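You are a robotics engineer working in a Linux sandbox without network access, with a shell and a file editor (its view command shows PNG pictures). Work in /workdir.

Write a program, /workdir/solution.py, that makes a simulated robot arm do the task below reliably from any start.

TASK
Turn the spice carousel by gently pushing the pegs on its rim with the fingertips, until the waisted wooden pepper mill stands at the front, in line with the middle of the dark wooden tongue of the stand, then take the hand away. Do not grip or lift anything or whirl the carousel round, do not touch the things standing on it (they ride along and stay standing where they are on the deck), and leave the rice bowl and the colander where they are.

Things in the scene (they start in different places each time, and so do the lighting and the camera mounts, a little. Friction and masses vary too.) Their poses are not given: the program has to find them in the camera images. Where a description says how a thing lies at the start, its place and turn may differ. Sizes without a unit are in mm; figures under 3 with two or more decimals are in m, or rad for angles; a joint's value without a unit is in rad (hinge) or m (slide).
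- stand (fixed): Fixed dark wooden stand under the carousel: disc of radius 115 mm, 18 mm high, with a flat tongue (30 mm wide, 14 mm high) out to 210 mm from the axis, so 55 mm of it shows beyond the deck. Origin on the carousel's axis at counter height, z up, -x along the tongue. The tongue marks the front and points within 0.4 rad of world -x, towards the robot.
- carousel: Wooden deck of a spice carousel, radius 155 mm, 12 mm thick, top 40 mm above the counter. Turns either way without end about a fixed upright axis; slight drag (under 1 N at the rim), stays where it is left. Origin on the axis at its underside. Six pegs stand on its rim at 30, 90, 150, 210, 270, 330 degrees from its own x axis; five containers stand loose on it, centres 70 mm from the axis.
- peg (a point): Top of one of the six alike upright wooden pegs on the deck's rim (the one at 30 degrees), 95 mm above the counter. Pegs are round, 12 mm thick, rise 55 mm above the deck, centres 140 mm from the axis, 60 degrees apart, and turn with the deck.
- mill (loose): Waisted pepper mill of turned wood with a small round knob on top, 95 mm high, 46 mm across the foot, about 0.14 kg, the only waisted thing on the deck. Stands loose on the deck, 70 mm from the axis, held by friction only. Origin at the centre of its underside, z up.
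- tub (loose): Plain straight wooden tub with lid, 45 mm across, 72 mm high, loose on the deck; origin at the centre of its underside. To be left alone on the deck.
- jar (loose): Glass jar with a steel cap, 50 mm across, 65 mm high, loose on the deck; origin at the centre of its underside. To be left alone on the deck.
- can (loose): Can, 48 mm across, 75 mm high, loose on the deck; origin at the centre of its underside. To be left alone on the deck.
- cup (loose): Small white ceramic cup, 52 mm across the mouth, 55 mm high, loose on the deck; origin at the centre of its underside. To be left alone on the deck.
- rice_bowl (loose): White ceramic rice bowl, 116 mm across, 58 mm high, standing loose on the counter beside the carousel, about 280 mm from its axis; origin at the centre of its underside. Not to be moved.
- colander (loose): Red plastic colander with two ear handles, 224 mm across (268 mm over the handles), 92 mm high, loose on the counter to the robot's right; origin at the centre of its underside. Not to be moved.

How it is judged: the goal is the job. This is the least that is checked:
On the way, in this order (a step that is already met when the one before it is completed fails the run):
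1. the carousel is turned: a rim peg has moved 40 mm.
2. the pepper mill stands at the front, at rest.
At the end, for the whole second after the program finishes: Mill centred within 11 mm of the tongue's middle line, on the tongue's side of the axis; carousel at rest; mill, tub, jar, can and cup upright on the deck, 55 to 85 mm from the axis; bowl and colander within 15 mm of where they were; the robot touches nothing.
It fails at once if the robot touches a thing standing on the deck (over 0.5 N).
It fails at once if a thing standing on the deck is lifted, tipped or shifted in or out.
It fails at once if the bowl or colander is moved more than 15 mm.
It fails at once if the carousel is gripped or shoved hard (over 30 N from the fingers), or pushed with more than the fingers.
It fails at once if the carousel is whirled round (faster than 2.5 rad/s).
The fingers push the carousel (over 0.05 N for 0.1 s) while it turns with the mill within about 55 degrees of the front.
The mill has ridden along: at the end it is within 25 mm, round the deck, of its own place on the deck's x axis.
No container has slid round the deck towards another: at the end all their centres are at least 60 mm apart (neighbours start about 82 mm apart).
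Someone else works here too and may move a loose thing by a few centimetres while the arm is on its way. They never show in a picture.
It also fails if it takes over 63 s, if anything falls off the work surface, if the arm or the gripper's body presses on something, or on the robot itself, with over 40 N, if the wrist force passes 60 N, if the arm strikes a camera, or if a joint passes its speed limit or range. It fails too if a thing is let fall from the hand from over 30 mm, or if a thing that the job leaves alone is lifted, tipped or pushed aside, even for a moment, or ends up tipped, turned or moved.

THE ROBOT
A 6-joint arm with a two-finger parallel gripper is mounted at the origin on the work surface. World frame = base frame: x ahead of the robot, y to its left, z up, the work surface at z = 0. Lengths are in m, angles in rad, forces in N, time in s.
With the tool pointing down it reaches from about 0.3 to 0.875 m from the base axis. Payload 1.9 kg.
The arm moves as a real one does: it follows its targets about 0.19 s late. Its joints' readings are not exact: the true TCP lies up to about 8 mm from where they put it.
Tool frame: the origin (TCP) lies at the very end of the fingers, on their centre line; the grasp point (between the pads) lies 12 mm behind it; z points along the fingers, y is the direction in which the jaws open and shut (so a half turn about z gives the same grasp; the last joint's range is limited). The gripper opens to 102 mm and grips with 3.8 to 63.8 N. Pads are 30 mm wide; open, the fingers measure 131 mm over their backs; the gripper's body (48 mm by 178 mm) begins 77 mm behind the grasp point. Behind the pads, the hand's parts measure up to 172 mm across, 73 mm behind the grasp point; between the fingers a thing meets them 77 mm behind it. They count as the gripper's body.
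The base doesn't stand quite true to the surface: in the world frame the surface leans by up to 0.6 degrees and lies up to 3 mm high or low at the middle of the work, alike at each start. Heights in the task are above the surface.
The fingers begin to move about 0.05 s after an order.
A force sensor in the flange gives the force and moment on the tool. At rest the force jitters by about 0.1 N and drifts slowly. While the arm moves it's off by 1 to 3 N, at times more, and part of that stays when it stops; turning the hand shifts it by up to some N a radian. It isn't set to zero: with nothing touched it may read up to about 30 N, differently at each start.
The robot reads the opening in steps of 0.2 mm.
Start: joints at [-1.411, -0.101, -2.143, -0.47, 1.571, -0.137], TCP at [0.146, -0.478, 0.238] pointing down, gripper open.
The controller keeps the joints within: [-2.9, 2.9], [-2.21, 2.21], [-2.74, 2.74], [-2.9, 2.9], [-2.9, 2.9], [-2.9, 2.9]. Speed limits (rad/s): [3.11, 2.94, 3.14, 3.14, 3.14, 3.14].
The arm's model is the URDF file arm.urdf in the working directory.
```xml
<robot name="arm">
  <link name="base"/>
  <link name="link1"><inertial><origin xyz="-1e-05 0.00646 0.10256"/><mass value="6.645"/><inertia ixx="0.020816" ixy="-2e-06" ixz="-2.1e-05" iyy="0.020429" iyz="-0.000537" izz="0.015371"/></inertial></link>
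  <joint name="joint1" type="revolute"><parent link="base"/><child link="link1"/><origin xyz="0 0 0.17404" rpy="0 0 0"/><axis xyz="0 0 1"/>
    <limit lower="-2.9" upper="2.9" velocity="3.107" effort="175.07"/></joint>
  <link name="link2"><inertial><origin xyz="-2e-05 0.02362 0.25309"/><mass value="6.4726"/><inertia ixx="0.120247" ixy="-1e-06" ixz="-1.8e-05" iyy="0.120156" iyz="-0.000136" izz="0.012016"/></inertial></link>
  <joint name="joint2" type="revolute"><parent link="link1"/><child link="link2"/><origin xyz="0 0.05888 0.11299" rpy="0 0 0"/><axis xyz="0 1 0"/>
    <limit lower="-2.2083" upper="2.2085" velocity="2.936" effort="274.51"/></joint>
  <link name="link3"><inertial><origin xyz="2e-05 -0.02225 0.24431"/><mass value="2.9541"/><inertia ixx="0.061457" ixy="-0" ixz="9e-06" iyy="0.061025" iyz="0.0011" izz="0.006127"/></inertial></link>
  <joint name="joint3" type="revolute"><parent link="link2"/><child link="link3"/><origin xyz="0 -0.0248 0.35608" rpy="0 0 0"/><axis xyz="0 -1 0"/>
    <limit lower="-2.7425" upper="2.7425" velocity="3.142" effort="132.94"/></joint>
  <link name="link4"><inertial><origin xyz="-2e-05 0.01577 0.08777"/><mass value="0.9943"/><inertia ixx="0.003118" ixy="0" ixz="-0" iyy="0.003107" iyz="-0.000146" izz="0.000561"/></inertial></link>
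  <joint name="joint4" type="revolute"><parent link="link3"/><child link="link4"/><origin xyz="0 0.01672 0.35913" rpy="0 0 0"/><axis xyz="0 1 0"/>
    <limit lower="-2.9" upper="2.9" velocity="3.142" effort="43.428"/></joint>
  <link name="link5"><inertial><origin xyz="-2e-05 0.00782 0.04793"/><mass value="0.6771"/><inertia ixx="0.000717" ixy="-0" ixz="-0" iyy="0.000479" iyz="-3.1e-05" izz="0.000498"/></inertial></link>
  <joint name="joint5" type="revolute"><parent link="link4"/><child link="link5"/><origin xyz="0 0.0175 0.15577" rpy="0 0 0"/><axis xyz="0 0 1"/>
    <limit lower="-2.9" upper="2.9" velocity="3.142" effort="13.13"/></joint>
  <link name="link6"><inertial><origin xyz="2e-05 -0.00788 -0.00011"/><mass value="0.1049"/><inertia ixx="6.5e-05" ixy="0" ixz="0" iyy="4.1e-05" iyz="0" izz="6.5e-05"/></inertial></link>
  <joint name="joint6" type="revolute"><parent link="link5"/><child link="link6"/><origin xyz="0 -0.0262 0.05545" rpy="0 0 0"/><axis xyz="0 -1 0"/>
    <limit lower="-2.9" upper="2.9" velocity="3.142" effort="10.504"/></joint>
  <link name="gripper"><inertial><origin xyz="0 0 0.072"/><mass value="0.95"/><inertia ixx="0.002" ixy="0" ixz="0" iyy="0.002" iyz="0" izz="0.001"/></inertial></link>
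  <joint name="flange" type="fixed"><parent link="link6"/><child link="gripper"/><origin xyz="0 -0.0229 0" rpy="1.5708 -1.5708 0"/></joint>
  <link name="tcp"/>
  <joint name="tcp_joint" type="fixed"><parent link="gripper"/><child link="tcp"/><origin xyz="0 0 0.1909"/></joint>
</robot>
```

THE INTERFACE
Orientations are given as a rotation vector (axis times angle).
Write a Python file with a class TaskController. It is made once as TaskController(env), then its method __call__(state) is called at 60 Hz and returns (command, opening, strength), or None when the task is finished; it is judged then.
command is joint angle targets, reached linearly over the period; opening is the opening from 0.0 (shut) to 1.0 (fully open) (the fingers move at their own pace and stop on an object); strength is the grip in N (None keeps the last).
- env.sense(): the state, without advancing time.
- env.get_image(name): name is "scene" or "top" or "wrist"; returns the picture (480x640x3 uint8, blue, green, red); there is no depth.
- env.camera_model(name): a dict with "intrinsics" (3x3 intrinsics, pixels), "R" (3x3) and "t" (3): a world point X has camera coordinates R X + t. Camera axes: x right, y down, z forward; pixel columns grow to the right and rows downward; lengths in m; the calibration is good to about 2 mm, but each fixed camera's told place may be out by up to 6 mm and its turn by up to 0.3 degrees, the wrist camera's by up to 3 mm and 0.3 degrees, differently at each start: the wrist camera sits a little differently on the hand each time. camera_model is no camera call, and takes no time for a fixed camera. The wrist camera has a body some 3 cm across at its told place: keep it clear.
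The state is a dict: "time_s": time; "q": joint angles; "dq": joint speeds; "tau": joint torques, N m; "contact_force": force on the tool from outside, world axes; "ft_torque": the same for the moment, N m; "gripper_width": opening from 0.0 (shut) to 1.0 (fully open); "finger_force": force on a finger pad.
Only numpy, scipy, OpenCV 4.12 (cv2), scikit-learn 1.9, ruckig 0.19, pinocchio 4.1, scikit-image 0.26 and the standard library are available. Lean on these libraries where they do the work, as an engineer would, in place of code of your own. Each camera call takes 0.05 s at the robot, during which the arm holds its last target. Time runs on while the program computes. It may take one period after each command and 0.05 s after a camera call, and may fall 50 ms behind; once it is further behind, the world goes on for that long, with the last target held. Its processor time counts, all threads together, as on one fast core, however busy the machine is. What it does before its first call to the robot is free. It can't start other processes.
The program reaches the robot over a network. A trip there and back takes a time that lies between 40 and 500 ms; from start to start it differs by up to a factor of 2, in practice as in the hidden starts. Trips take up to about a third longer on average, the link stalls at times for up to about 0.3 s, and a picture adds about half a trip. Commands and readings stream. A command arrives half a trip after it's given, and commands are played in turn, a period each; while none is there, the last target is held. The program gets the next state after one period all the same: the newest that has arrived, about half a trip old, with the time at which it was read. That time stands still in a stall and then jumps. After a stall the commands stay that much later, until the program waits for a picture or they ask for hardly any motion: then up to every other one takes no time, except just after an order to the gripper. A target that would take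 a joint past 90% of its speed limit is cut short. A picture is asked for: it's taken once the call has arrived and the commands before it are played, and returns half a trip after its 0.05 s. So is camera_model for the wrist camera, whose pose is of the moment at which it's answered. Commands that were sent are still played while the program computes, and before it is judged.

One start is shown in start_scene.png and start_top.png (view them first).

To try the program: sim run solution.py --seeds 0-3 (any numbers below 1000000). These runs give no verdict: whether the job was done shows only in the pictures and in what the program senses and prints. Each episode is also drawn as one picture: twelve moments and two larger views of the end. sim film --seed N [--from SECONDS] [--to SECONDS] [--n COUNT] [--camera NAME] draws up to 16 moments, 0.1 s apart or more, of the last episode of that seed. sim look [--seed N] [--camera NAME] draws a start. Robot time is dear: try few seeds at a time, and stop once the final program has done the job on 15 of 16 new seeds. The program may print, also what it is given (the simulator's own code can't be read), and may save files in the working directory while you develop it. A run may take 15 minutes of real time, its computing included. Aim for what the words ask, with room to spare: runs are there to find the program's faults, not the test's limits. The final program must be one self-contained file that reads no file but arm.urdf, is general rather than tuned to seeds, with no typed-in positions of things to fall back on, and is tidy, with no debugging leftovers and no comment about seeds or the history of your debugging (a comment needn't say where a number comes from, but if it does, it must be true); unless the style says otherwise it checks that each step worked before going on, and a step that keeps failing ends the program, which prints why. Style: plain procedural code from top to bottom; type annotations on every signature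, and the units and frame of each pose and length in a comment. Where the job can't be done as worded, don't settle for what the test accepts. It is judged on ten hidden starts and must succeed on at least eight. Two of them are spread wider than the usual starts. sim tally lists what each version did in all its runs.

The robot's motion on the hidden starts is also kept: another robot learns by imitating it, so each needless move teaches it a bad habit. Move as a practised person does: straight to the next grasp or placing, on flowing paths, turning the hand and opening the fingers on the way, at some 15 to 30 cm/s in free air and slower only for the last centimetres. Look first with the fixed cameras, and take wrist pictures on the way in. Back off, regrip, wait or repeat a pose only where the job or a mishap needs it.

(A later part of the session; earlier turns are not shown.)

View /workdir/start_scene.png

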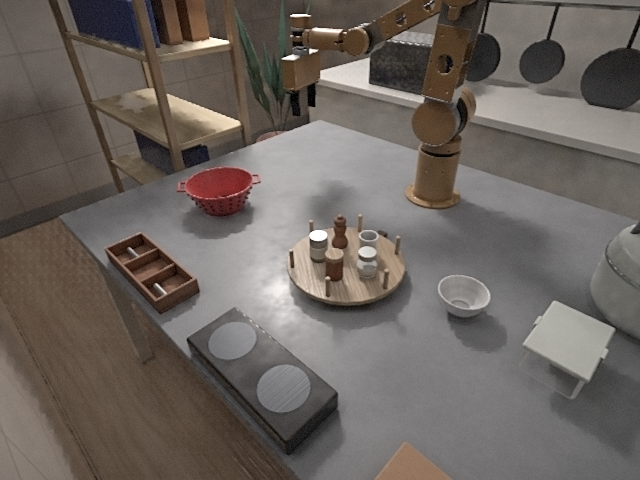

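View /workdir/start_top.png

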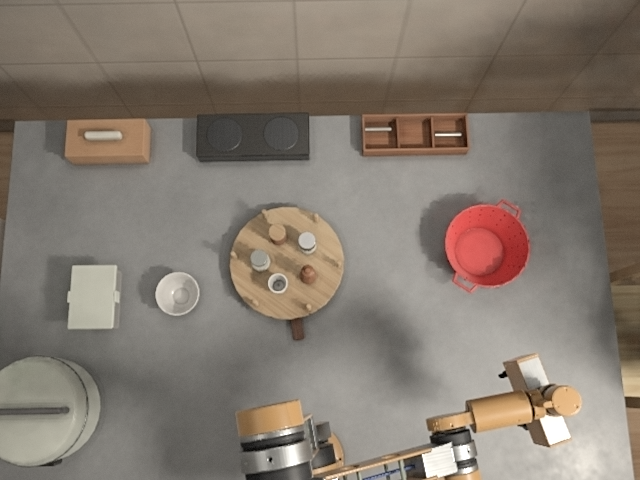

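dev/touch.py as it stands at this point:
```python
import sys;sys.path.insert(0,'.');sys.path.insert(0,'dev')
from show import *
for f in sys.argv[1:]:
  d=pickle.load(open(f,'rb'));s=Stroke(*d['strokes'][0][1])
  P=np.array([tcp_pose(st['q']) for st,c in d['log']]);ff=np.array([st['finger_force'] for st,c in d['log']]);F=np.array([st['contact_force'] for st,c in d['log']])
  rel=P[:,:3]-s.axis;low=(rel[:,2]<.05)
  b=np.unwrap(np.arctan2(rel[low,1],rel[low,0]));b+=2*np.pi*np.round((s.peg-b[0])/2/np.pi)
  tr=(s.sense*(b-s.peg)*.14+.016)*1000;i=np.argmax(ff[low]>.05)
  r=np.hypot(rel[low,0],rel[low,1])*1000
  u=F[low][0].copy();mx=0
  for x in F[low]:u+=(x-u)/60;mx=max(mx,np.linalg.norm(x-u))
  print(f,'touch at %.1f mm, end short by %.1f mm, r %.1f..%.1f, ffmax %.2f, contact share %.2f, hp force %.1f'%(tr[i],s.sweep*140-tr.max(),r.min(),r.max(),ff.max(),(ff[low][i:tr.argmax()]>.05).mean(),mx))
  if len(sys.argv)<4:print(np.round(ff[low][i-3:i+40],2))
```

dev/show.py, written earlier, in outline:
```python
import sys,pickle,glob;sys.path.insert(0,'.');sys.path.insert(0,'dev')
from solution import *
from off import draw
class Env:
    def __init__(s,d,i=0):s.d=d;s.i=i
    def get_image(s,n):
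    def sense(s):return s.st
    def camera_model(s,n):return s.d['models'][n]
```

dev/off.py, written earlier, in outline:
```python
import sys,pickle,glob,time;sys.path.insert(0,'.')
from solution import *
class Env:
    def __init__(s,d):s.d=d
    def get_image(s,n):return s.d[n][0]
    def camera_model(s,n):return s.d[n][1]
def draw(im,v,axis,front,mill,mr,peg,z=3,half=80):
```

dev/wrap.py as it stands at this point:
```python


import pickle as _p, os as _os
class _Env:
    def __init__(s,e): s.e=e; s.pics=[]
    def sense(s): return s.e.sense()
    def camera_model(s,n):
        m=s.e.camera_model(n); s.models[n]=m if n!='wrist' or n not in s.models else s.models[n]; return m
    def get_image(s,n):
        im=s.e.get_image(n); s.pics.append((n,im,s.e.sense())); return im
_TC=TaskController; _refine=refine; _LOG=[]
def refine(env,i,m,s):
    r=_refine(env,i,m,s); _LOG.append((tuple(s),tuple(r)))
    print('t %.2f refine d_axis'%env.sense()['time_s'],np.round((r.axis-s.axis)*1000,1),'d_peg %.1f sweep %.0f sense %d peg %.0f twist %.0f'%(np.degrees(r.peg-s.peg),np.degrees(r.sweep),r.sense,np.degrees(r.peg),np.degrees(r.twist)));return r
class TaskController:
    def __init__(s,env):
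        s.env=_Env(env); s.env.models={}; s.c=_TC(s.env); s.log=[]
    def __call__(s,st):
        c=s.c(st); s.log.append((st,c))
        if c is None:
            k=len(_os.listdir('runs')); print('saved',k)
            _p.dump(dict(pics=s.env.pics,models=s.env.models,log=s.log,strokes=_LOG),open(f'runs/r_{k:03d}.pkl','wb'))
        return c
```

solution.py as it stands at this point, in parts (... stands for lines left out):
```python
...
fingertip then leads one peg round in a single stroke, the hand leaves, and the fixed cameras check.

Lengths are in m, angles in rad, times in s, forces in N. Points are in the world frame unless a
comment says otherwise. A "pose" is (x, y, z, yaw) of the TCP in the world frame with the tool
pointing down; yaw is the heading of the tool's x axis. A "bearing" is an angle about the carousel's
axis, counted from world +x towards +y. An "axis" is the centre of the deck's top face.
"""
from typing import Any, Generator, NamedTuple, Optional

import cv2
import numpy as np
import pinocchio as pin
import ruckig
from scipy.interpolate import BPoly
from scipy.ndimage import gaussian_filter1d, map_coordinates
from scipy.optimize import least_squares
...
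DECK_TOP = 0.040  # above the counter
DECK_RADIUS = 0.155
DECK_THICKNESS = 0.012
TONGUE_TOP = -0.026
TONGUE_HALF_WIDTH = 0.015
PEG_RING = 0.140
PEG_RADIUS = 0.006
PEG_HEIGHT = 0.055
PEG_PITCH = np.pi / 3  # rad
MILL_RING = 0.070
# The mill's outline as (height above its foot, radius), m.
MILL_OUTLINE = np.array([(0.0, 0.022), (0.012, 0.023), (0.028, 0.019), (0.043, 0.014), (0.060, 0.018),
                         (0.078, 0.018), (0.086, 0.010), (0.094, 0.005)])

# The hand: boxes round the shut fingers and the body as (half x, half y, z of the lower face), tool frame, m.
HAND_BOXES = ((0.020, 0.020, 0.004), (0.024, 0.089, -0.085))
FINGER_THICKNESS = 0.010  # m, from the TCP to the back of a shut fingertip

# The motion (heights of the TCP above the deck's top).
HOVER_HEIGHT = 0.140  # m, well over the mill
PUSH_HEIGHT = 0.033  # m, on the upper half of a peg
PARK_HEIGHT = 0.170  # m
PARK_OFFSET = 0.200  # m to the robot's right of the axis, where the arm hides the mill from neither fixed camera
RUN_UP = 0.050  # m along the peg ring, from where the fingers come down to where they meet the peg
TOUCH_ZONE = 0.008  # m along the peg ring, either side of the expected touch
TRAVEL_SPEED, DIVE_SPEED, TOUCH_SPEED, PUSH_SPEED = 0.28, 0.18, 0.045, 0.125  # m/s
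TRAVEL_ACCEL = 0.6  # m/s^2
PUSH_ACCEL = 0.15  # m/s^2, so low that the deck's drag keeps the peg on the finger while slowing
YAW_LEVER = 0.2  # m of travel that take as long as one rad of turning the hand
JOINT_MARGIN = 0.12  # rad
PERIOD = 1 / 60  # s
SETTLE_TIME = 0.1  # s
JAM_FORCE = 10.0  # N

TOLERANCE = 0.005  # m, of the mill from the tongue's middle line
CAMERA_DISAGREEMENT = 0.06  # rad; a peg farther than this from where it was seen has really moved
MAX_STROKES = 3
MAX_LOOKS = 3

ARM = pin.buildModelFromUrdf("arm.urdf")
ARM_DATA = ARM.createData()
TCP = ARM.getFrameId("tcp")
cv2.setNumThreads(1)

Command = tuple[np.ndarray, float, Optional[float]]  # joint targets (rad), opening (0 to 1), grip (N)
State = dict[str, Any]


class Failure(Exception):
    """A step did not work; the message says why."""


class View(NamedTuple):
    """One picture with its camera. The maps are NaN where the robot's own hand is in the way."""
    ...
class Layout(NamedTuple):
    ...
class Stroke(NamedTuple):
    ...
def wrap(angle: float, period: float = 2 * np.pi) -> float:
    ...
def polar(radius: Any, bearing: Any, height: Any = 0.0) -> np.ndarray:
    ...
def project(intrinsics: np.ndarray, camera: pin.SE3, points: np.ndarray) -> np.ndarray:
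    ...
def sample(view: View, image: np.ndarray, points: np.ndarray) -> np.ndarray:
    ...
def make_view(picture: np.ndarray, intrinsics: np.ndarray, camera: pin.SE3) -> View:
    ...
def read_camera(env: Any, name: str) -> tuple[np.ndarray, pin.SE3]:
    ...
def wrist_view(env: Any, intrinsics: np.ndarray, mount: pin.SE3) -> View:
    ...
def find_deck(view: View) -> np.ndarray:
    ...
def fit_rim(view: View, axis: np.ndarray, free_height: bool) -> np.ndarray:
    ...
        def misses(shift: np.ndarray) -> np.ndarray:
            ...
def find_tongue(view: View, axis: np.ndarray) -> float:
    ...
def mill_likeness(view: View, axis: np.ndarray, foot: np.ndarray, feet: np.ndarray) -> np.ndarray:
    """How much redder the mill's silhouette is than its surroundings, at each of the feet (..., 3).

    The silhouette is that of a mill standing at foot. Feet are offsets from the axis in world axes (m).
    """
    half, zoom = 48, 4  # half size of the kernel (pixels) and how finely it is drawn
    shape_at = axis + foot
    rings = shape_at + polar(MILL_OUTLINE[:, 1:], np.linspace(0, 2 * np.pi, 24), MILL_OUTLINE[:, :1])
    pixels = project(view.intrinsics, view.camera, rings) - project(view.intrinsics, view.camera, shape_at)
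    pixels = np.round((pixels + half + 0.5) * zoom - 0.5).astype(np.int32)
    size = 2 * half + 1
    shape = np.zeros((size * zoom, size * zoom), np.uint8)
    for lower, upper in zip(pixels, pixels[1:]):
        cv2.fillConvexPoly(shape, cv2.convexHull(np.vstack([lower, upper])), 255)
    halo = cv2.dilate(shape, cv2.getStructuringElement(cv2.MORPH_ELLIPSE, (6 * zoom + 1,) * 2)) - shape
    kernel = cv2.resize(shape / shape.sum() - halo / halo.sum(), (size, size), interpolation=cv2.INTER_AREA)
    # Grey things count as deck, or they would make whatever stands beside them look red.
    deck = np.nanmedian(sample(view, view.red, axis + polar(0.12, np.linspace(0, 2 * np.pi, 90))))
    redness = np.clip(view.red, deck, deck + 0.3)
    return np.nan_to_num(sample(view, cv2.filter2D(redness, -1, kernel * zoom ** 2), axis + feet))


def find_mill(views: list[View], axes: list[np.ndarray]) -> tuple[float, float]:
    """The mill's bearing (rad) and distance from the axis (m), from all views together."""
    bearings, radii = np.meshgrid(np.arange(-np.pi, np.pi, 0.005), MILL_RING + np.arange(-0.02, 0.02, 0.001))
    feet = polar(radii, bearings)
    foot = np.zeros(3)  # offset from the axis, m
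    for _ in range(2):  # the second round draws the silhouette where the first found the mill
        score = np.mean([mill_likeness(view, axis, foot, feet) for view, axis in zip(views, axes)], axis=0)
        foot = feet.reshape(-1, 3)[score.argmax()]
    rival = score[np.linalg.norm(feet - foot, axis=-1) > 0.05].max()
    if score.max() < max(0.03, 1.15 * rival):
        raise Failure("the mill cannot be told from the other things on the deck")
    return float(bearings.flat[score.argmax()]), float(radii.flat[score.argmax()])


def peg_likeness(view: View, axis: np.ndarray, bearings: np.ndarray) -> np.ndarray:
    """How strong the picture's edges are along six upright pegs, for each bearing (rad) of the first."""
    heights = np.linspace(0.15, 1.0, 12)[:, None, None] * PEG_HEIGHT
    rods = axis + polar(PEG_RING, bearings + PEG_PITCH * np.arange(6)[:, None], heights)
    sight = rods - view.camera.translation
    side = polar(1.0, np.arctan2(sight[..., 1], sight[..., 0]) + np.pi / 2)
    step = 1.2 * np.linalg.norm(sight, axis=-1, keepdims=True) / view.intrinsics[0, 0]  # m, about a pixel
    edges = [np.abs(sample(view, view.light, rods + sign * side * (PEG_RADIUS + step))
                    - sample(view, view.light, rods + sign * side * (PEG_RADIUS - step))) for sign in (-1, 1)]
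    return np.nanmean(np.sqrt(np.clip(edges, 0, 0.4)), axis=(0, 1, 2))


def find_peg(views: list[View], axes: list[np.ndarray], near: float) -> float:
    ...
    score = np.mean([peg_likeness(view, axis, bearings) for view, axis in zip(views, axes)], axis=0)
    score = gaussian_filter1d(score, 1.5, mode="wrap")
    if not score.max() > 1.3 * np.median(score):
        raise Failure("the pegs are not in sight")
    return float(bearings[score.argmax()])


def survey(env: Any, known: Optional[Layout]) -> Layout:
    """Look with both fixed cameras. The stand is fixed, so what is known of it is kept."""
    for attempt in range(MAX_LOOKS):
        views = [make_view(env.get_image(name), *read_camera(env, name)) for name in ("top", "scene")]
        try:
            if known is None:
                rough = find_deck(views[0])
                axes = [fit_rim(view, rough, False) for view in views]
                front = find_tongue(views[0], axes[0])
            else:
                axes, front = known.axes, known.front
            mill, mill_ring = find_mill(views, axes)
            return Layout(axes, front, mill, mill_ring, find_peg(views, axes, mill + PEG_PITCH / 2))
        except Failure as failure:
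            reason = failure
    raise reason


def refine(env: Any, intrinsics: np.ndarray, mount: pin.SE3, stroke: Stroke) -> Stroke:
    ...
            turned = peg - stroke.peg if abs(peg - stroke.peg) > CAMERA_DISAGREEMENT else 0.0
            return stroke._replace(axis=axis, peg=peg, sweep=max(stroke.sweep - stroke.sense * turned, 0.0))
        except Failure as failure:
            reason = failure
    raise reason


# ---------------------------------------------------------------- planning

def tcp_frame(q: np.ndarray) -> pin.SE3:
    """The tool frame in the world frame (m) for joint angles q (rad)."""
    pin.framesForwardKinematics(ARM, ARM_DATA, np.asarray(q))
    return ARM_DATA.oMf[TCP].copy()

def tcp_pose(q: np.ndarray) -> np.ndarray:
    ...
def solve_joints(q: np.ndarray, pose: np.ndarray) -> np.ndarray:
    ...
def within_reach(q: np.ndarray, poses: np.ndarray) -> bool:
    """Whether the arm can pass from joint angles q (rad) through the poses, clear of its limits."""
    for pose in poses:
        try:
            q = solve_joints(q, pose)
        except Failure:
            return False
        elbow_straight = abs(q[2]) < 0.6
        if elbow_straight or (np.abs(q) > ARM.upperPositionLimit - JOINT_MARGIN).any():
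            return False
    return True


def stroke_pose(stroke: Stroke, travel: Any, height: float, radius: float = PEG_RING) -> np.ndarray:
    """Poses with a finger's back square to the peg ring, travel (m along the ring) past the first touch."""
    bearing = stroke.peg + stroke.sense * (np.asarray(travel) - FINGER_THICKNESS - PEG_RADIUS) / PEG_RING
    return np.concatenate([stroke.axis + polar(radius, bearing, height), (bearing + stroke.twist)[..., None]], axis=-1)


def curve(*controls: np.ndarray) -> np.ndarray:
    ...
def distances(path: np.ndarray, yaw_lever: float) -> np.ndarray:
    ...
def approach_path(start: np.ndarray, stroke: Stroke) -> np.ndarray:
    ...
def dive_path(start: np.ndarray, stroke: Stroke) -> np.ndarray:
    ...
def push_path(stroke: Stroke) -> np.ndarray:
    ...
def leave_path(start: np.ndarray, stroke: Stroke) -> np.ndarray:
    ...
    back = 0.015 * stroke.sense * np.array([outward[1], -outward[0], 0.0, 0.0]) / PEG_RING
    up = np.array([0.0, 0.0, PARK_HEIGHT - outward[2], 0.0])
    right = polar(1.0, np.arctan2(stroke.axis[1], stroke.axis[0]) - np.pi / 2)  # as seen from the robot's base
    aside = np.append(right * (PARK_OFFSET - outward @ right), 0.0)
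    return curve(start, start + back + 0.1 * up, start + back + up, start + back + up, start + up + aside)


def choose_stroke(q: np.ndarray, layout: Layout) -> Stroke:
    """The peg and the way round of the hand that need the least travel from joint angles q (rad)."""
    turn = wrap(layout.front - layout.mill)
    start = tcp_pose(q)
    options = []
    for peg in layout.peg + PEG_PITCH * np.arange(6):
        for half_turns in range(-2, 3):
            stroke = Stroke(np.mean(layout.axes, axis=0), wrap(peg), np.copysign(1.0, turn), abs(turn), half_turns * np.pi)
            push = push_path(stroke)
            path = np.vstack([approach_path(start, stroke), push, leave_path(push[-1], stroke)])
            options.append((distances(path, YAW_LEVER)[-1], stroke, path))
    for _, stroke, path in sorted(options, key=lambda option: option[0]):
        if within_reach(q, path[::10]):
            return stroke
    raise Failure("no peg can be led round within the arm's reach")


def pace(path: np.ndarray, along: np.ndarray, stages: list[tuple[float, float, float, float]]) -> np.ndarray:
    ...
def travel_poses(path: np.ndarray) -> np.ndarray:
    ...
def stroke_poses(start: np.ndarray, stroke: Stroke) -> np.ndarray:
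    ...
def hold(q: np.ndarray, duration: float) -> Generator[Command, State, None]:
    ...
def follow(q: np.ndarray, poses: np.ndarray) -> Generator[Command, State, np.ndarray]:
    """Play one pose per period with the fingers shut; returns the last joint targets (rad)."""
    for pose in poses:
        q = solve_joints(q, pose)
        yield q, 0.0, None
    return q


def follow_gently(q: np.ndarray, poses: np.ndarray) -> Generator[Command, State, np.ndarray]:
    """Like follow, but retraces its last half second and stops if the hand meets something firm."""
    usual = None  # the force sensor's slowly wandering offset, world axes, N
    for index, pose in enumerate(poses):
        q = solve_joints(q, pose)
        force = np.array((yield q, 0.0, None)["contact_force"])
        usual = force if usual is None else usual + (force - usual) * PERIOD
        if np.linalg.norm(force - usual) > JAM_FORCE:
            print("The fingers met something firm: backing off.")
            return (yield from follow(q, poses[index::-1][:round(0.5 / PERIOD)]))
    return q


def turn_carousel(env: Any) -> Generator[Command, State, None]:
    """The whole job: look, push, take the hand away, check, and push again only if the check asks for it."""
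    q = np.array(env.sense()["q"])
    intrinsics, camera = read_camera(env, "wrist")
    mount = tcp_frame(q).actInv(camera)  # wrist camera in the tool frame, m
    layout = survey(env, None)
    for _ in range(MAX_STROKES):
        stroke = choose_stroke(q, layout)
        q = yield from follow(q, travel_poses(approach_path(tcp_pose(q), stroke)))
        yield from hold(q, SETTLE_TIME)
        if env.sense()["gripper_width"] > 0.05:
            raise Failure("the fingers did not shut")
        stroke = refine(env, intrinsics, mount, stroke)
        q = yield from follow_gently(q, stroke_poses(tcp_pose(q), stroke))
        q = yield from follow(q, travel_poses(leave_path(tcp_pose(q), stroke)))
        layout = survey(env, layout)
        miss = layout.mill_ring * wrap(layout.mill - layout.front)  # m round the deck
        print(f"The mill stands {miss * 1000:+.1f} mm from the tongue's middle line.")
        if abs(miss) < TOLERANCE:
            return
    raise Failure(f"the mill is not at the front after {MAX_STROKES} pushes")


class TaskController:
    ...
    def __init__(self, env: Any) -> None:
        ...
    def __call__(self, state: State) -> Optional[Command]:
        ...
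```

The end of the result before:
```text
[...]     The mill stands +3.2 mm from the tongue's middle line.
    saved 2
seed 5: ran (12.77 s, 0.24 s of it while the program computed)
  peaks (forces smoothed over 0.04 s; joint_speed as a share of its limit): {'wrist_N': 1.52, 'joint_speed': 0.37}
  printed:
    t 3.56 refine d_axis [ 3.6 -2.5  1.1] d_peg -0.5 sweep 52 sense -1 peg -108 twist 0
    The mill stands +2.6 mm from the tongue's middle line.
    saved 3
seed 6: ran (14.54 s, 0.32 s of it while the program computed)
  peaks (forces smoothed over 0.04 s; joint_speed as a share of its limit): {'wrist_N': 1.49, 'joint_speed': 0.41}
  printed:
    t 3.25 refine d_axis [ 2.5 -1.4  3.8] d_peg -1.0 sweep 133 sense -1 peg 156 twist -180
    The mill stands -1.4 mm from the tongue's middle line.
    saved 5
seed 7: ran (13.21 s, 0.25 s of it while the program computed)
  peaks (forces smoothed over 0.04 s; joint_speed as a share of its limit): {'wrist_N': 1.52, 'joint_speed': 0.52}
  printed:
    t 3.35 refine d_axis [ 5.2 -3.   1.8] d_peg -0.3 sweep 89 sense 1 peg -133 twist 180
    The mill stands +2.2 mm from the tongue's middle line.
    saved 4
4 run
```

```bash
cd /workdir; python3 dev/touch.py runs/r_00[2-5].pkl; cat > dev/show2.py <<'E'
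import sys;sys.path.insert(0,'.');sys.path.insert(0,'dev')
from show import *
rows=[]
for f in sys.argv[1:]:
    d=pickle.load(open(f,'rb'));e=Env(d);L=survey(e,None)
    K,cam=read_camera(e,'wrist');mount=tcp_frame(d['log'][0][0]['q']).actInv(cam)
    v=wrist_view(e,K,mount);o=e.im.copy();o[np.isnan(v.red)]//=2
    s=Stroke(*d['strokes'][0][1])
    def P(p,col):
        for u in project(K,v.camera,p).reshape(-1,2): cv2.circle(o,tuple(np.round(u).astype(int)),1,col,-1)
    P(s.axis+polar(.155,np.linspace(0,6.28,90)),(0,255,0));P(s.axis+polar(.14,s.peg+np.arange(6)*PEG_PITCH,np.array([[0],[.055]])),(255,0,0))
    b=s.peg+np.linspace(-.5,.5,240)*PEG_PITCH;sc=peg_likeness(v,s.axis,b);print(f,'peg ratio %.2f'%(sc.max()/np.median(sc)))
    cv2.polylines(o,[np.c_[np.arange(240)*2+80,475-sc*250].astype(np.int32)],False,(255,255,255))
    o1=o
    e=Env(d,len(d['pics'])-1);v=wrist_view(e,K,mount);o=e.im.copy()
    ax=fit_rim(v,s.axis,True);fr=find_tongue(v,ax);pg=find_peg([v],[ax],fr+np.pi/6)
    P(ax+polar(np.linspace(0,.21,22),fr,TONGUE_TOP)[16:],(255,255,0));P(ax+polar(np.linspace(.04,.1,7),fr,.092),(0,255,255))
    print('  wrist front-fixed front %.1f deg; mid-gap off by %.1f mm'%(np.degrees(fr-L.front),70*(pg-np.pi/6-fr)))
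    im=d['pics'][-3][1];c=project(*read_camera(e,'top'),L.axes[0]).astype(int)-120
    rows.append(np.hstack([o1,cv2.resize(o[:300,120:520],None,fx=1.6,fy=1.6),cv2.resize(im[c[1]:c[1]+240,c[0]:c[0]+240],None,fx=2,fy=2)]))
cv2.imwrite('pics/a.png',np.vstack(rows))
E
python3 dev/show2.py runs/r_00[2-5].pkl
```

View /workdir/pics/a.png

```text
runs/r_002.pkl touch at 1.4 mm, end short by 0.7 mm, r 136.5..141.5, ffmax 0.52, contact share 1.00, hp force 4.9
runs/r_003.pkl touch at 1.0 mm, end short by 0.4 mm, r 137.0..140.6, ffmax 0.50, contact share 1.00, hp force 3.5
runs/r_004.pkl touch at -0.1 mm, end short by 0.5 mm, r 138.6..140.3, ffmax 0.90, contact share 0.99, hp force 3.6
runs/r_005.pkl touch at -1.3 mm, end short by 0.7 mm, r 139.2..140.8, ffmax 1.33, contact share 1.00, hp force 5.0
runs/r_002.pkl peg ratio 2.35
  wrist front-fixed front -0.2 deg; mid-gap off by 3.1 mm
runs/r_003.pkl peg ratio 2.35
  wrist front-fixed front -0.0 deg; mid-gap off by 2.1 mm
runs/r_004.pkl peg ratio 2.03
  wrist front-fixed front -0.3 deg; mid-gap off by 1.2 mm
runs/r_005.pkl peg ratio 1.65
  wrist front-fixed front 0.1 deg; mid-gap off by 0.0 mm
```

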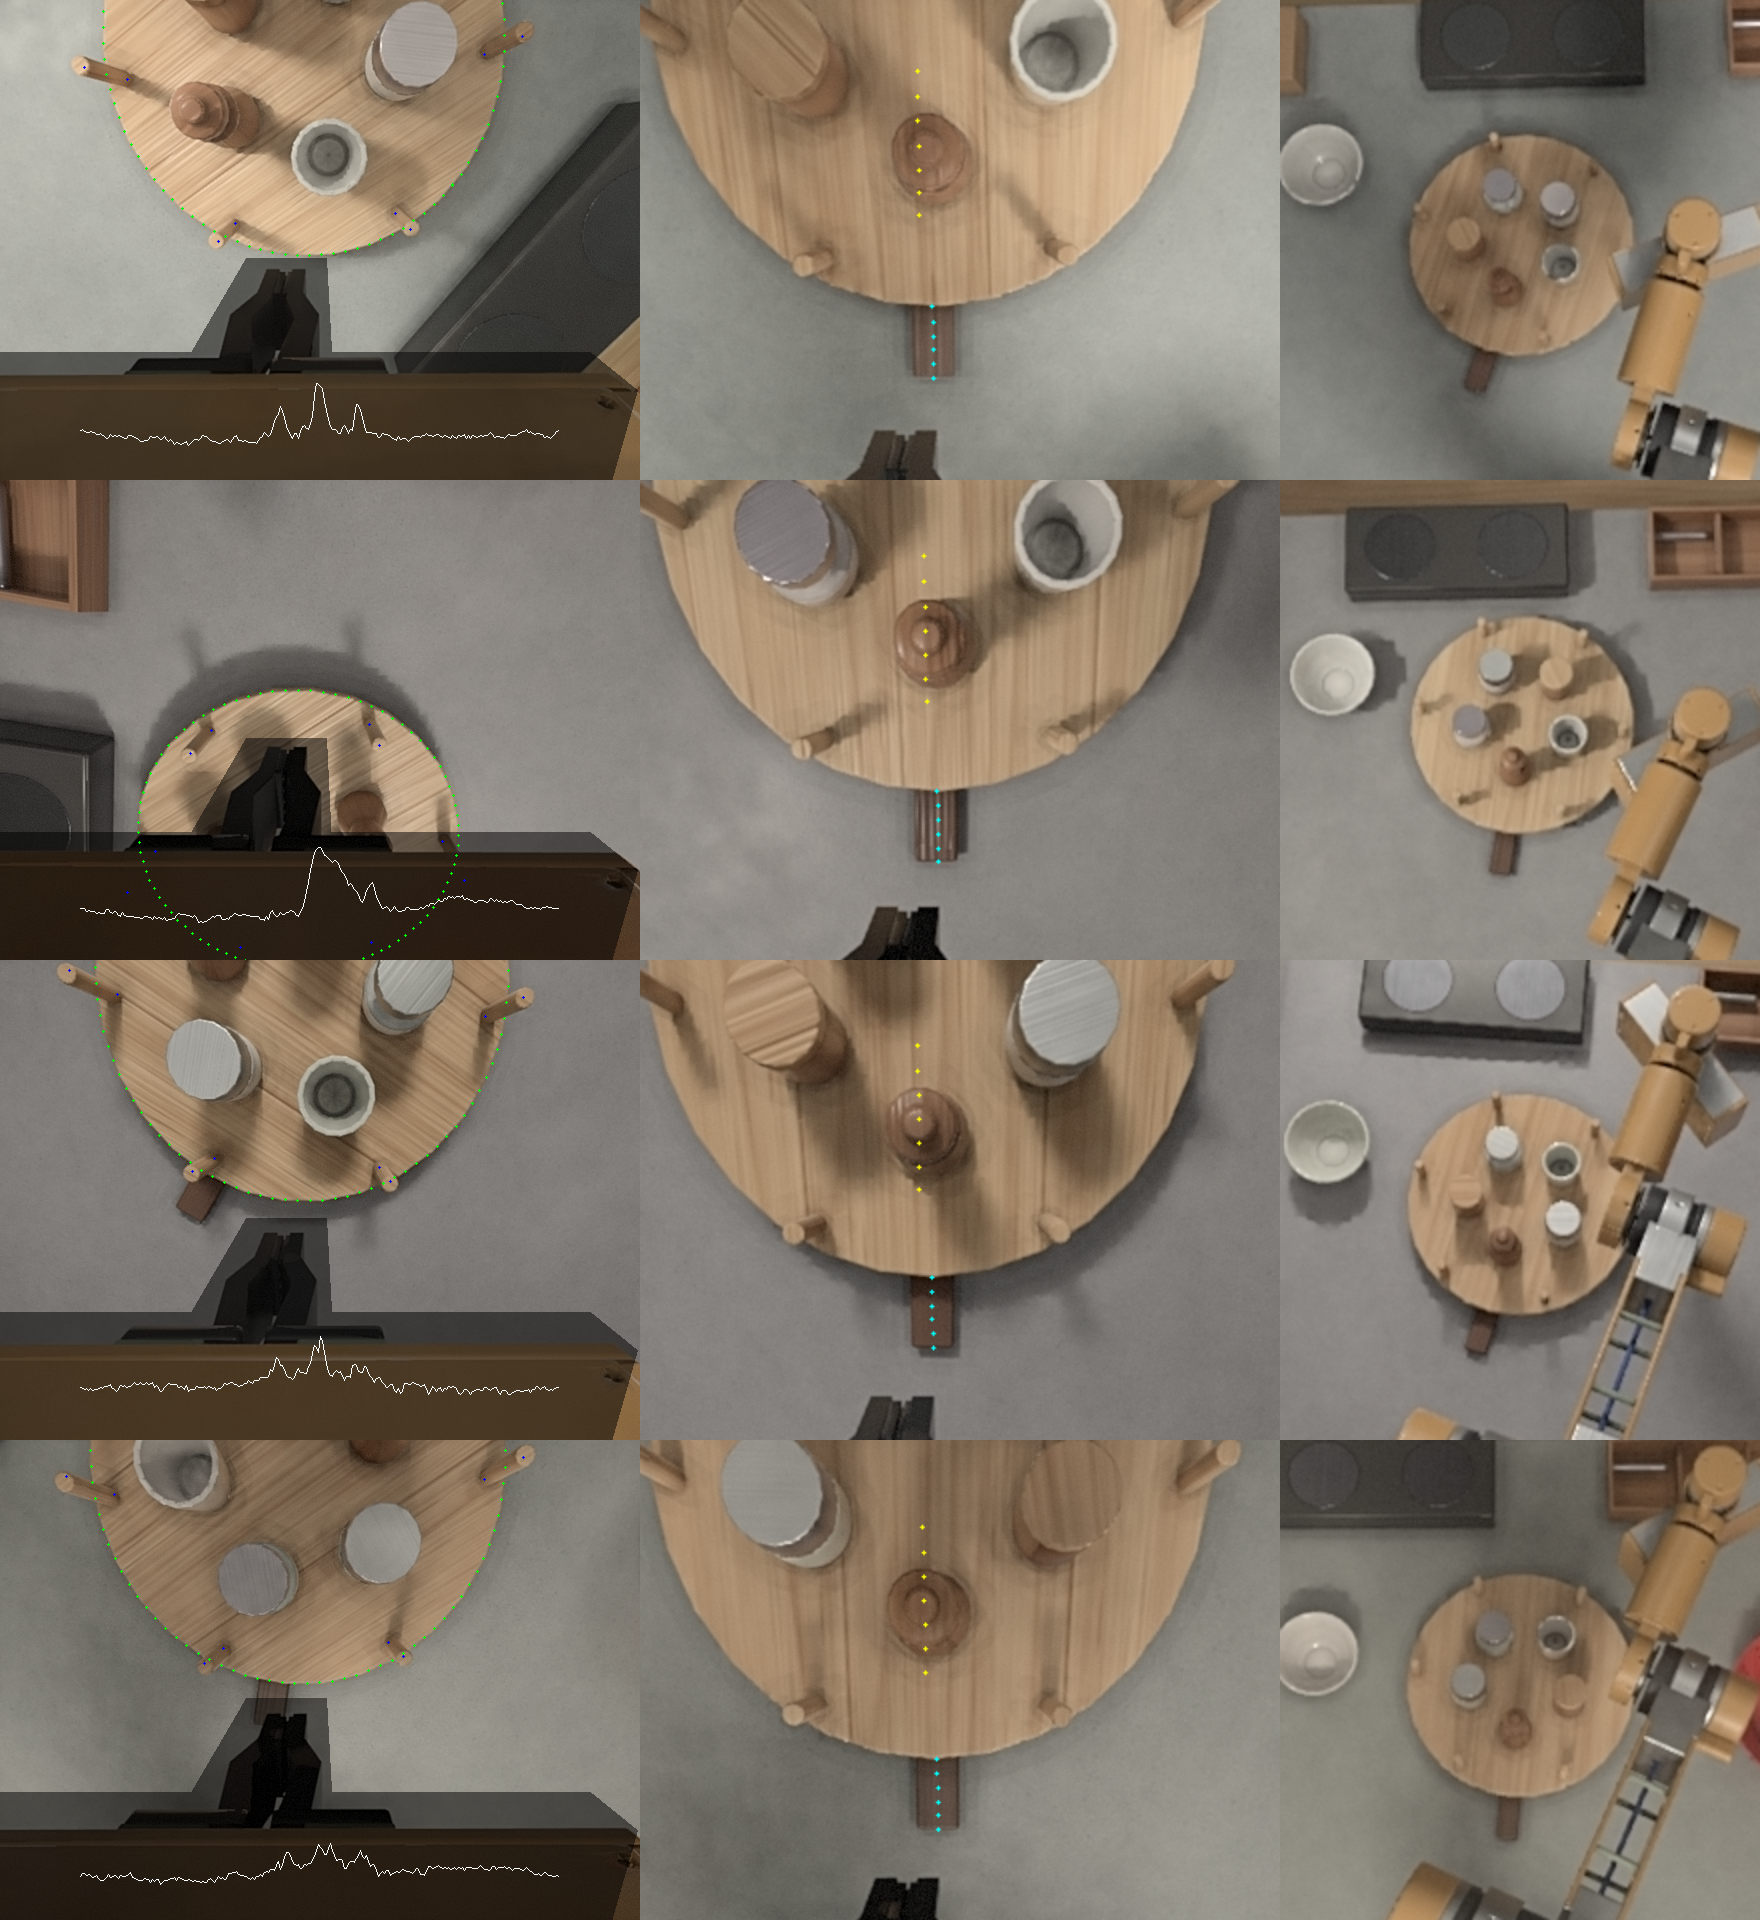

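```bash
cd /workdir; python3 - <<'E'
s=open('solution.py').read()
def rep(a,b):
    global s
    assert s.count(a)==1,a
    s=s.replace(a,b)
rep('''    return np.nanmean(np.sqrt(np.clip(edges, 0, 0.4)), axis=(0, 1, 2))
''','''    edges = np.clip(edges, 0, 0.4)
    return np.nanmean((edges[0] * edges[1]) ** (1 / 3), axis=(0, 1))  # a peg has an edge on both sides
''')
open('solution.py','w').write(s)
E
cat > dev/margins.py <<'E'
import sys;sys.path.insert(0,'.');sys.path.insert(0,'dev')
from show import *
import off
def pm(views,axes,pg):
    b=pg+np.linspace(-.5,.5,240,endpoint=False)*PEG_PITCH
    sc=gaussian_filter1d(np.mean([peg_likeness(v,a,b) for v,a in zip(views,axes)],0),1.5,mode='wrap')
    return 'peg med %.2f rival %.2f (%.1f)'%(sc.max()/np.median(sc),sc.max()/sc[abs(b-pg)>.12].max(),np.degrees(b[sc.argmax()]-pg))
def mm(V,L):
    b,r=np.meshgrid(np.arange(-np.pi,np.pi,.005),MILL_RING+np.arange(-.02,.02,.001));feet=polar(r,b);foot=polar(L.mill_ring,L.mill)
    S=[mill_likeness(v,a,foot,feet) for v,a in zip(V,L.axes)];far=np.linalg.norm(feet-foot,axis=-1)>.05;sc=np.mean(S,0)
    return 'mill %.3f x%.2f (top x%.2f scene x%.2f) off %.1f '%(sc.max(),sc.max()/sc[far].max(),*[s[~far].max()/s[far].max() for s in S],np.degrees(L.peg-L.mill)-30)+pm(V,L.axes,L.peg)
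def tm(view,axis,b):
    along=np.linspace(.17,.203,12)[:,None];ac=.015*np.linspace(-1.95,1.95,40)
    p=sample(view,view.red,axis+polar(along,b,TONGUE_TOP)+polar(ac,b+np.pi/2)).mean(0);return ' tongue %.2f'%(p[abs(ac)<.015].mean()-p[abs(ac)>.015].mean())
for f in sys.argv[1:]:
    d=pickle.load(open(f,'rb'))
    if 'pics' not in d:
        e=off.Env(d);L=survey(e,None);V=[make_view(d[n][0],*read_camera(e,n)) for n in('top','scene')];print(f[5:9],mm(V,L),tm(V[0],L.axes[0],L.front));continue
    e=Env(d);L=survey(e,None);V=[make_view(d['pics'][i][1],*read_camera(e,d['pics'][i][0])) for i in(0,1)];print(f[5:10],mm(V,L),tm(V[0],L.axes[0],L.front),L.axes[0][:2])
    K,cam=read_camera(e,'wrist');mount=tcp_frame(d['log'][0][0]['q']).actInv(cam)
    v=wrist_view(e,K,mount);s=Stroke(*d['strokes'][0][1]);print('   wrist',pm([v],[s.axis],s.peg),'twist %.0f'%np.degrees(s.twist))
    L2=survey(e,L);V=[make_view(d['pics'][i][1],*read_camera(e,d['pics'][i][0])) for i in(3,4)];print('   end',mm(V,L2))
E
python3 dev/margins.py data/s_* runs/*
cat > dev/plan.py <<'E'
import sys,time;sys.path.insert(0,'.')
from solution import *
rng=np.random.default_rng(0);q0=np.array([-1.411,-0.101,-2.143,-0.47,1.571,-0.137]);R=[];fail=0
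for k in range(400):
    ax=np.array([rng.uniform(.42,.72),rng.uniform(-.25,.25),.04]);fr=np.pi+rng.uniform(-.5,.5);m=wrap(fr+rng.choice([-1,1])*rng.uniform(.4,np.pi))
    q=q0
    for p in range(2):
        L=Layout([ax,ax],fr,m,.07,m+np.pi/6)
        try:s=choose_stroke(q,L)
        except Failure as e:print(p,ax,np.degrees(wrap(fr-m)),e);fail+=1;break
        A=travel_poses(approach_path(tcp_pose(q),s))
        s=s._replace(axis=ax+rng.uniform(-.012,.012,3)*[1,1,.5])
        B=stroke_poses(A[-1],s);C=travel_poses(leave_path(B[-1],s));P=np.vstack([A,B,C]);Q=[]
        for x in P:q=solve_joints(q,x);Q.append(q)
        Q=np.array(Q);rel=P[:,:3]-s.axis;r=np.hypot(rel[:,0],rel[:,1])
        inner=rel[r<.125,2].min() if (r<.125).any() else 1
        pegs=s.axis+polar(.14,s.peg+s.sense*s.sweep+np.arange(6)*PEG_PITCH);Cl=C[C[:,2]-s.axis[2]<.07]
        dp=np.linalg.norm(Cl[:,None,:2]-pegs[:,:2],axis=2)
        v=np.linalg.norm(np.diff(P[:,:3],axis=0),axis=1)*60
        rb=B[:,:3]-s.axis;back=(s.sense*np.diff(np.unwrap(np.arctan2(rb[:,1],rb[:,0]))))[rb[1:,2]<.06].min()
        R.append([p,(ARM.upperPositionLimit-abs(Q)).min(),abs(np.diff(Q,axis=0)).max()*60,inner,dp[:,0].min(),dp[:,1:].min(),v.max(),abs(np.diff(v)).max()*60,len(P)/60,back,abs(wrap(s.twist))<1,np.hypot(P[:,0],P[:,1]).min()])
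        m=fr+rng.choice([-1,1])*rng.uniform(.085,.4)
R=np.array(R);np.set_printoptions(precision=3,suppress=True,linewidth=200);print('fail',fail,'cols: pass jmargin jspeed inner_z d_pushed d_other vmax amax T back outward dmin')
for p in(0,1):X=R[R[:,0]==p];print(X.min(0),X.mean(0),X.max(0),sep='\n')
E
python3 dev/plan.py
```

```text
s_00 mill 0.090 x2.09 (top x2.10 scene x1.51) off -0.0 peg med 2.90 rival 1.92 (0.0)  tongue 0.13
s_01 mill 0.061 x2.15 (top x6.01 scene x0.95) off 2.7 peg med 2.74 rival 1.76 (0.0)  tongue 0.14
s_02 mill 0.112 x2.43 (top x7.44 scene x1.35) off -0.8 peg med 2.80 rival 1.68 (0.0)  tongue 0.10
s_03 mill 0.089 x3.16 (top x5.02 scene x1.67) off 1.0 peg med 2.44 rival 1.79 (0.0)  tongue 0.17
s_04 mill 0.063 x2.08 (top x2.33 scene x1.58) off -0.0 peg med 2.91 rival 2.04 (0.0)  tongue 0.11
s_05 mill 0.081 x2.50 (top x2.13 scene x1.72) off -0.0 peg med 2.20 rival 1.54 (0.0)  tongue 0.14
s_06 mill 0.066 x2.61 (top x3.96 scene x1.64) off -0.0 peg med 2.99 rival 2.31 (0.0)  tongue 0.17
s_07 mill 0.071 x1.82 (top x2.21 scene x1.30) off -1.0 peg med 2.89 rival 1.57 (0.0)  tongue 0.15
s_08 mill 0.059 x2.76 (top x3.48 scene x1.56) off -0.2 peg med 2.90 rival 2.16 (0.0)  tongue 0.21
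s_09 mill 0.069 x4.20 (top x4.10 scene x2.48) off -0.0 peg med 2.95 rival 1.85 (0.0)  tongue 0.16
s_10 mill 0.061 x2.18 (top x4.46 scene x1.34) off 0.7 peg med 2.89 rival 1.92 (0.0)  tongue 0.13
s_11 mill 0.106 x2.45 (top x3.02 scene x1.64) off 0.2 peg med 2.75 rival 1.91 (0.0)  tongue 0.16
r_000 mill 0.061 x2.19 (top x6.23 scene x0.96) off 2.5 peg med 2.77 rival 1.82 (0.0)  tongue 0.14 [0.514  0.0351]
   wrist peg med 2.81 rival 2.36 (0.3) twist -180
   end mill 0.058 x2.04 (top x4.77 scene x1.04) off -2.8 peg med 1.64 rival 1.44 (0.0)
r_001 mill 0.088 x2.12 (top x2.14 scene x1.52) off -0.3 peg med 2.83 rival 1.89 (0.0)  tongue 0.13 [0.5514 0.0809]
   wrist peg med 2.34 rival 1.93 (0.0) twist 180
   end mill 0.084 x2.12 (top x2.73 scene x1.42) off -2.3 peg med 3.17 rival 1.95 (0.0)
r_002 mill 0.066 x2.59 (top x3.93 scene x1.62) off 0.2 peg med 2.98 rival 2.30 (0.0)  tongue 0.17 [0.5756 0.1272]
   wrist peg med 2.94 rival 2.50 (0.0) twist 180
   end mill 0.055 x2.40 (top x2.92 scene x0.94) off -0.3 peg med 2.95 rival 1.77 (0.0)
r_003 mill 0.081 x2.64 (top x2.06 scene x1.77) off 0.5 peg med 2.17 rival 1.62 (0.0)  tongue 0.14 [0.6211 0.0139]
   wrist peg med 2.94 rival 2.10 (0.0) twist 0
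   end mill 0.071 x2.08 (top x4.41 scene x0.97) off -1.0 peg med 2.56 rival 1.75 (0.0)
r_004 mill 0.070 x1.79 (top x2.13 scene x1.29) off -1.0 peg med 2.93 rival 1.59 (0.0)  tongue 0.15 [0.5707 0.0535]
   wrist peg med 2.14 rival 1.71 (0.0) twist 180
   end mill 0.054 x1.77 (top x2.25 scene x0.73) off -1.3 peg med 2.51 rival 1.87 (0.0)
r_005 mill 0.062 x2.18 (top x2.43 scene x1.64) off 0.2 peg med 2.86 rival 1.98 (0.0)  tongue 0.11 [ 0.5811 -0.0459]
   wrist peg med 1.77 rival 1.52 (1.2) twist -180
   end mill 0.041 x1.18 (top x3.02 scene x0.49) off 1.0 peg med 3.14 rival 1.92 (0.0)
0 [0.42536743 0.03998509 0.04      ] 176.15667894618716 no peg can be led round within the arm's reach
1 [0.7075228  0.10825662 0.04      ] 16.267407860894075 no peg can be led round within the arm's reach
1 [0.63962403 0.01308402 0.04      ] 13.010722821916966 no peg can be led round within the arm's reach
1 [ 0.69433482 -0.19115098  0.04      ] 15.585425957397591 no peg can be led round within the arm's reach
0 [0.43318363 0.13796917 0.04      ] -177.58329455921148 no peg can be led round within the arm's reach
0 [0.4441026 0.1415949 0.04     ] -176.41375642661248 no peg can be led round within the arm's reach
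1 [0.59806614 0.23696214 0.04      ] -10.040781619095142 no peg can be led round within the arm's reach
1 [ 0.7167654 -0.2096377  0.04     ] 18.407790330322907 no peg can be led round within the arm's reach
1 [ 0.57651644 -0.11345042  0.04      ] 18.833646424888176 no peg can be led round within the arm's reach
1 [ 0.71456817 -0.18010649  0.04      ] 12.349279915078247 no peg can be led round within the arm's reach
1 [0.7061869  0.18357902 0.04      ] -13.25432741270389 no peg can be led round within the arm's reach
fail 11 cols: pass jmargin jspeed inner_z d_pushed d_other vmax amax T back outward dmin
[ 0.    -0.172  0.847  0.126  0.016  0.117  0.28   0.6    5.467  0.     0.     0.314]
[0.    0.278 1.251 0.72  0.016 0.117 0.28  0.6   8.466 0.    0.698 0.419]
[ 0.     0.598  2.084  1.     0.016  0.118  0.28   0.6   10.833  0.     1.     0.5  ]
[1.    0.017 0.738 0.136 0.016 0.117 0.28  0.6   4.25  0.    0.    0.357]
[1.    0.617 1.09  0.989 0.016 0.117 0.28  0.6   4.747 0.    0.774 0.569]
[1.    1.329 1.801 1.    0.016 0.118 0.28  0.6   5.433 0.    1.    0.818]
```

```bash
cd /workdir; python3 - <<'E'
s=open('solution.py').read()
def rep(a,b):
    global s
    assert s.count(a)==1,a
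    s=s.replace(a,b)
def block(a,b,new):
    global s
    i=s.index(a);j=s.index(b);s=s[:i]+new+s[j:]
rep("deck + 0.3)","deck + MILL_REDNESS)")
rep("# The hand: boxes","MILL_REDNESS = 0.2  # how far the log of red over green on the mill lies above the deck's\n\n# The hand: boxes")
rep("(0.094, 0.005)])\n\nMILL","(0.094, 0.005)])\nMILL")
block("def find_mill(","def peg_likeness(",'''def find_mill(views: list[View], axes: list[np.ndarray]) -> tuple[float, float]:
    """The mill's bearing (rad) and distance from the axis (m), from the top and the scene view."""
    bearings, radii = np.meshgrid(np.arange(-np.pi, np.pi, 0.005), MILL_RING + np.arange(-0.02, 0.02, 0.001))
    feet = polar(radii, bearings)
    # Picking it out leans on the top view, where nothing hides it and the tub shows only its pale lid.
    top, scene = (mill_likeness(view, axis, np.zeros(3), feet) for view, axis in zip(views, axes))
    score = 0.75 * top + 0.25 * scene
    foot = feet.reshape(-1, 3)[score.argmax()]
    apart = np.linalg.norm(feet - foot, axis=-1)  # m
    if score.max() < max(0.02, 1.15 * score[apart > 0.05].max()):
        raise Failure("the mill cannot be told from the other things on the deck")
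    # Placing it uses both views alike, with the silhouette drawn where it was found.
    near = apart < 0.012
    best = np.argmax(sum(mill_likeness(view, axis, foot, feet[near]) for view, axis in zip(views, axes)))
    return float(bearings[near][best]), float(radii[near][best])


''')
block("def survey(","# ---------------------------------------------------------------- planning",'''def read_layout(env: Any, known: Optional[Layout]) -> Layout:
    """One look with both fixed cameras. The stand is fixed, so what is known of it is kept."""
    views = [make_view(env.get_image(name), *read_camera(env, name)) for name in ("top", "scene")]
    if known is None:
        rough = find_deck(views[0])
        axes = [fit_rim(view, rough, False) for view in views]
        front = find_tongue(views[0], axes[0])
    else:
        axes, front = known.axes, known.front
    mill, mill_ring = find_mill(views, axes)
    peg = find_peg(views, axes, mill + PEG_PITCH / 2)
    # The mill's own place is midway between two pegs, and six pegs give a sharper bearing than it does.
    if abs(peg - PEG_PITCH / 2 - mill) < BEARING_NOISE:
        mill = peg - PEG_PITCH / 2
    return Layout(axes, front, mill, mill_ring, peg)


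def refine_stroke(env: Any, intrinsics: np.ndarray, mount: pin.SE3, stroke: Stroke) -> Stroke:
    """The stroke corrected by a wrist picture, which shares the errors of the arm's own readings."""
    view = wrist_view(env, intrinsics, mount)
    axis = fit_rim(view, stroke.axis, True)
    if np.linalg.norm(axis - stroke.axis) > 0.035:
        raise Failure("the wrist camera and the fixed cameras disagree on where the deck is")
    try:
        peg = find_peg([view], [axis], stroke.peg)
    except Failure:  # in flat light the pegs blend into the deck: the fixed cameras' bearing stands
        peg = stroke.peg
    turned = peg - stroke.peg if abs(peg - stroke.peg) > BEARING_NOISE else 0.0  # by someone else, rad
    return stroke._replace(axis=axis, peg=peg, sweep=max(stroke.sweep - stroke.sense * turned, 0.0))


def keep_looking(look: Callable[..., Seen], *arguments: Any) -> Seen:
    """The result of a look, which is tried a few times before its failure counts."""
    for _ in range(MAX_LOOKS - 1):
        try:
            return look(*arguments)
        except Failure as failure:
            print(f"Looking again: {failure}.")
    return look(*arguments)


''')
rep("from typing import Any, Generator, NamedTuple, Optional","from typing import Any, Callable, Generator, NamedTuple, Optional, TypeVar")
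rep("State = dict[str, Any]\n","State = dict[str, Any]\nSeen = TypeVar(\"Seen\")\n")
rep("CAMERA_DISAGREEMENT = 0.06  # rad; a peg farther than this from where it was seen has really moved","BEARING_NOISE = 0.06  # rad; a thing farther than this from where it is expected has really been moved")
rep("TOLERANCE = 0.005","TOLERANCE = 0.006")
rep("layout = survey(env, None)","layout = keep_looking(read_layout, env, None)")
rep("layout = survey(env, layout)","layout = keep_looking(read_layout, env, layout)")
rep("stroke = refine(env, intrinsics, mount, stroke)","stroke = keep_looking(refine_stroke, env, intrinsics, mount, stroke)")
rep('''    for pose in poses:
        try:''','''    bounds = np.maximum(ARM.upperPositionLimit - JOINT_MARGIN, np.abs(q) + 0.01)
    for pose in poses:
        try:''')
rep("(np.abs(q) > ARM.upperPositionLimit - JOINT_MARGIN).any()","(np.abs(q) > bounds).any()")
rep("abs(q[2]) < 0.6","abs(q[2]) < 0.5")
rep("def stroke_pose(stroke: Stroke, travel: Any, height: float, radius: float = PEG_RING)","def stroke_pose(stroke: Stroke, travel: Any, height: float)")
rep('''    return np.concatenate([stroke.axis + polar(radius, bearing, height), (bearing + stroke.twist)[..., None]], axis=-1)
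''','''    yaw = (bearing + stroke.twist)[..., None]
    return np.concatenate([stroke.axis + polar(PEG_RING, bearing, height), yaw], axis=-1)
''')
block("def choose_stroke(","def pace(",'''def whole_path(start: np.ndarray, stroke: Stroke) -> np.ndarray:
    """All poses of a stroke, from the start pose until the hand is away again."""
    approach, push = approach_path(start, stroke), push_path(stroke)
    return np.vstack([approach, dive_path(approach[-1], stroke), push, leave_path(push[-1], stroke)])


def choose_stroke(q: np.ndarray, layout: Layout) -> Stroke:
    """The peg and the way round of the hand that need the least travel from joint angles q (rad)."""
    turn = wrap(layout.front - layout.mill)
    axis, start = np.mean(layout.axes, axis=0), tcp_pose(q)
    for sweep in (abs(turn), abs(turn) / 2):  # half the turn, if the arm cannot do it all in one stroke
        strokes = [Stroke(axis, wrap(layout.peg + index * PEG_PITCH), np.copysign(1.0, turn), sweep, half_turns * np.pi)
                   for index in range(6) for half_turns in range(-2, 3)]
        paths = [whole_path(start, stroke) for stroke in strokes]
        for index in np.argsort([distances(path, YAW_LEVER)[-1] for path in paths]):
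            if within_reach(q, paths[index][9::10]):
                return strokes[index]
    raise Failure("no peg can be led round within the arm's reach")


''')
block("def follow_gently(","def turn_carousel(",'''def push_peg(q: np.ndarray, poses: np.ndarray) -> Generator[Command, State, np.ndarray]:
    """Like follow, but feels for the peg, and retraces its last half second if it meets something firm."""
    offset = None  # the force sensor's slowly wandering reading in free air, world axes, N
    touched = False
    for index, pose in enumerate(poses):
        q = solve_joints(q, pose)
        state = yield q, 0.0, None
        force = np.array(state["contact_force"])
        offset = force if offset is None else offset + (force - offset) * PERIOD / OFFSET_TIME
        touched = touched or state["finger_force"] > TOUCH_FORCE
        if state["finger_force"] > JAM_FINGER_FORCE or np.linalg.norm(force - offset) > JAM_WRIST_FORCE:
            print("The fingers met something firm: backing off.")
            return (yield from follow(q, poses[index::-1][:round(0.5 / PERIOD)]))
    if not touched:
        print("The fingers did not feel the peg.")
    return q


''')
rep("follow_gently(q, stroke_poses","push_peg(q, stroke_poses")
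rep("JAM_FORCE = 10.0  # N\n","""
# Feeling.
TOUCH_FORCE = 0.1  # N on a finger
JAM_FINGER_FORCE = 8.0  # N
JAM_WRIST_FORCE = 15.0  # N
OFFSET_TIME = 1.0  # s, over which the force sensor's offset is averaged
""")
rep("\nTOLERANCE =","\n# Checking.\nTOLERANCE =")
open('solution.py','w').write(s)
E
sed -i 's/survey(/read_layout(/g; s/=survey;/=read_layout;/; s/_read_layout(/_survey(/; s/\brefine(/refine_stroke(/g; s/_refine=refine;/_refine=refine_stroke;/' dev/*.py
python3 dev/plan.py
cat > dev/clip.py <<'E'
import sys;sys.path.insert(0,'.');sys.path.insert(0,'dev')
from show import *
import off,solution as S
S.BEARING_NOISE=0
for c in(.3,.2,.15,.1):
    S.MILL_REDNESS=c;O=[];M=[]
    for f in sorted(glob.glob('data/s_*')+glob.glob('runs/*')):
        d=pickle.load(open(f,'rb'))
        if 'pics' in d:
            e=Env(d);L=read_layout(e,None);L=read_layout(e,L);V=[make_view(d['pics'][i][1],*read_camera(e,d['pics'][i][0])) for i in(3,4)]
        else:
            e=off.Env(d);L=read_layout(e,None);V=[make_view(d[n][0],*read_camera(e,n)) for n in('top','scene')]
        b,r=np.meshgrid(np.arange(-np.pi,np.pi,.01),MILL_RING+np.arange(-.02,.02,.002));feet=polar(r,b)
        sc=sum(w*mill_likeness(v,a,np.zeros(3),feet) for w,v,a in zip((.75,.25),V,L.axes));far=np.linalg.norm(feet-polar(L.mill_ring,L.mill),axis=-1)>.05
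        O.append(np.degrees(L.peg-L.mill)-30);M.append((sc.max(),sc.max()/sc[far].max()))
    print(c,np.round(O,1),'rms %.2f'%np.sqrt(np.mean(np.square(O))),np.min(M,0))
E
python3 dev/clip.py
```

```text
fail 0 cols: pass jmargin jspeed inner_z d_pushed d_other vmax amax T back outward dmin
[0.    0.098 0.821 0.126 0.016 0.117 0.28  0.6   5.733 0.    0.    0.317]
[0.    0.309 1.184 0.662 0.016 0.117 0.28  0.6   8.537 0.    0.662 0.421]
[ 0.     0.598  2.033  1.     0.016  0.118  0.28   0.6   10.883  0.     1.     0.5  ]
[1.    0.11  0.738 0.136 0.016 0.117 0.28  0.6   4.183 0.    0.    0.392]
[1.    0.579 1.079 0.987 0.016 0.117 0.28  0.6   4.726 0.    0.677 0.563]
[1.    1.329 1.622 1.    0.016 0.118 0.28  0.6   5.433 0.    1.    0.822]
0.3 [-0.   2.7 -0.8  1.  -0.  -0.  -0.  -1.  -0.2 -0.   0.7  0.2 -2.8 -2.3
 -0.3 -1.  -1.3  1. ] rms 1.23 [0.0475 1.9873]
0.2 [-0.   2.7 -0.8  1.  -0.  -0.  -0.  -1.  -0.2 -0.   0.7  0.2 -2.8 -2.3
 -0.3 -1.  -1.3  1. ] rms 1.23 [0.0475 1.9873]
0.15 [-0.   2.7 -0.8  1.  -0.  -0.  -0.  -1.  -0.2 -0.   0.7  0.2 -2.8 -2.3
 -0.3 -1.  -1.3  1. ] rms 1.23 [0.0475 1.9884]
0.1 [-0.   2.7 -0.8  1.  -0.  -0.  -0.  -1.  -0.2 -0.   0.7  0.7 -2.8 -2.3
 -0.3 -1.  -1.3  1. ] rms 1.24 [0.0466 2.1032]
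```

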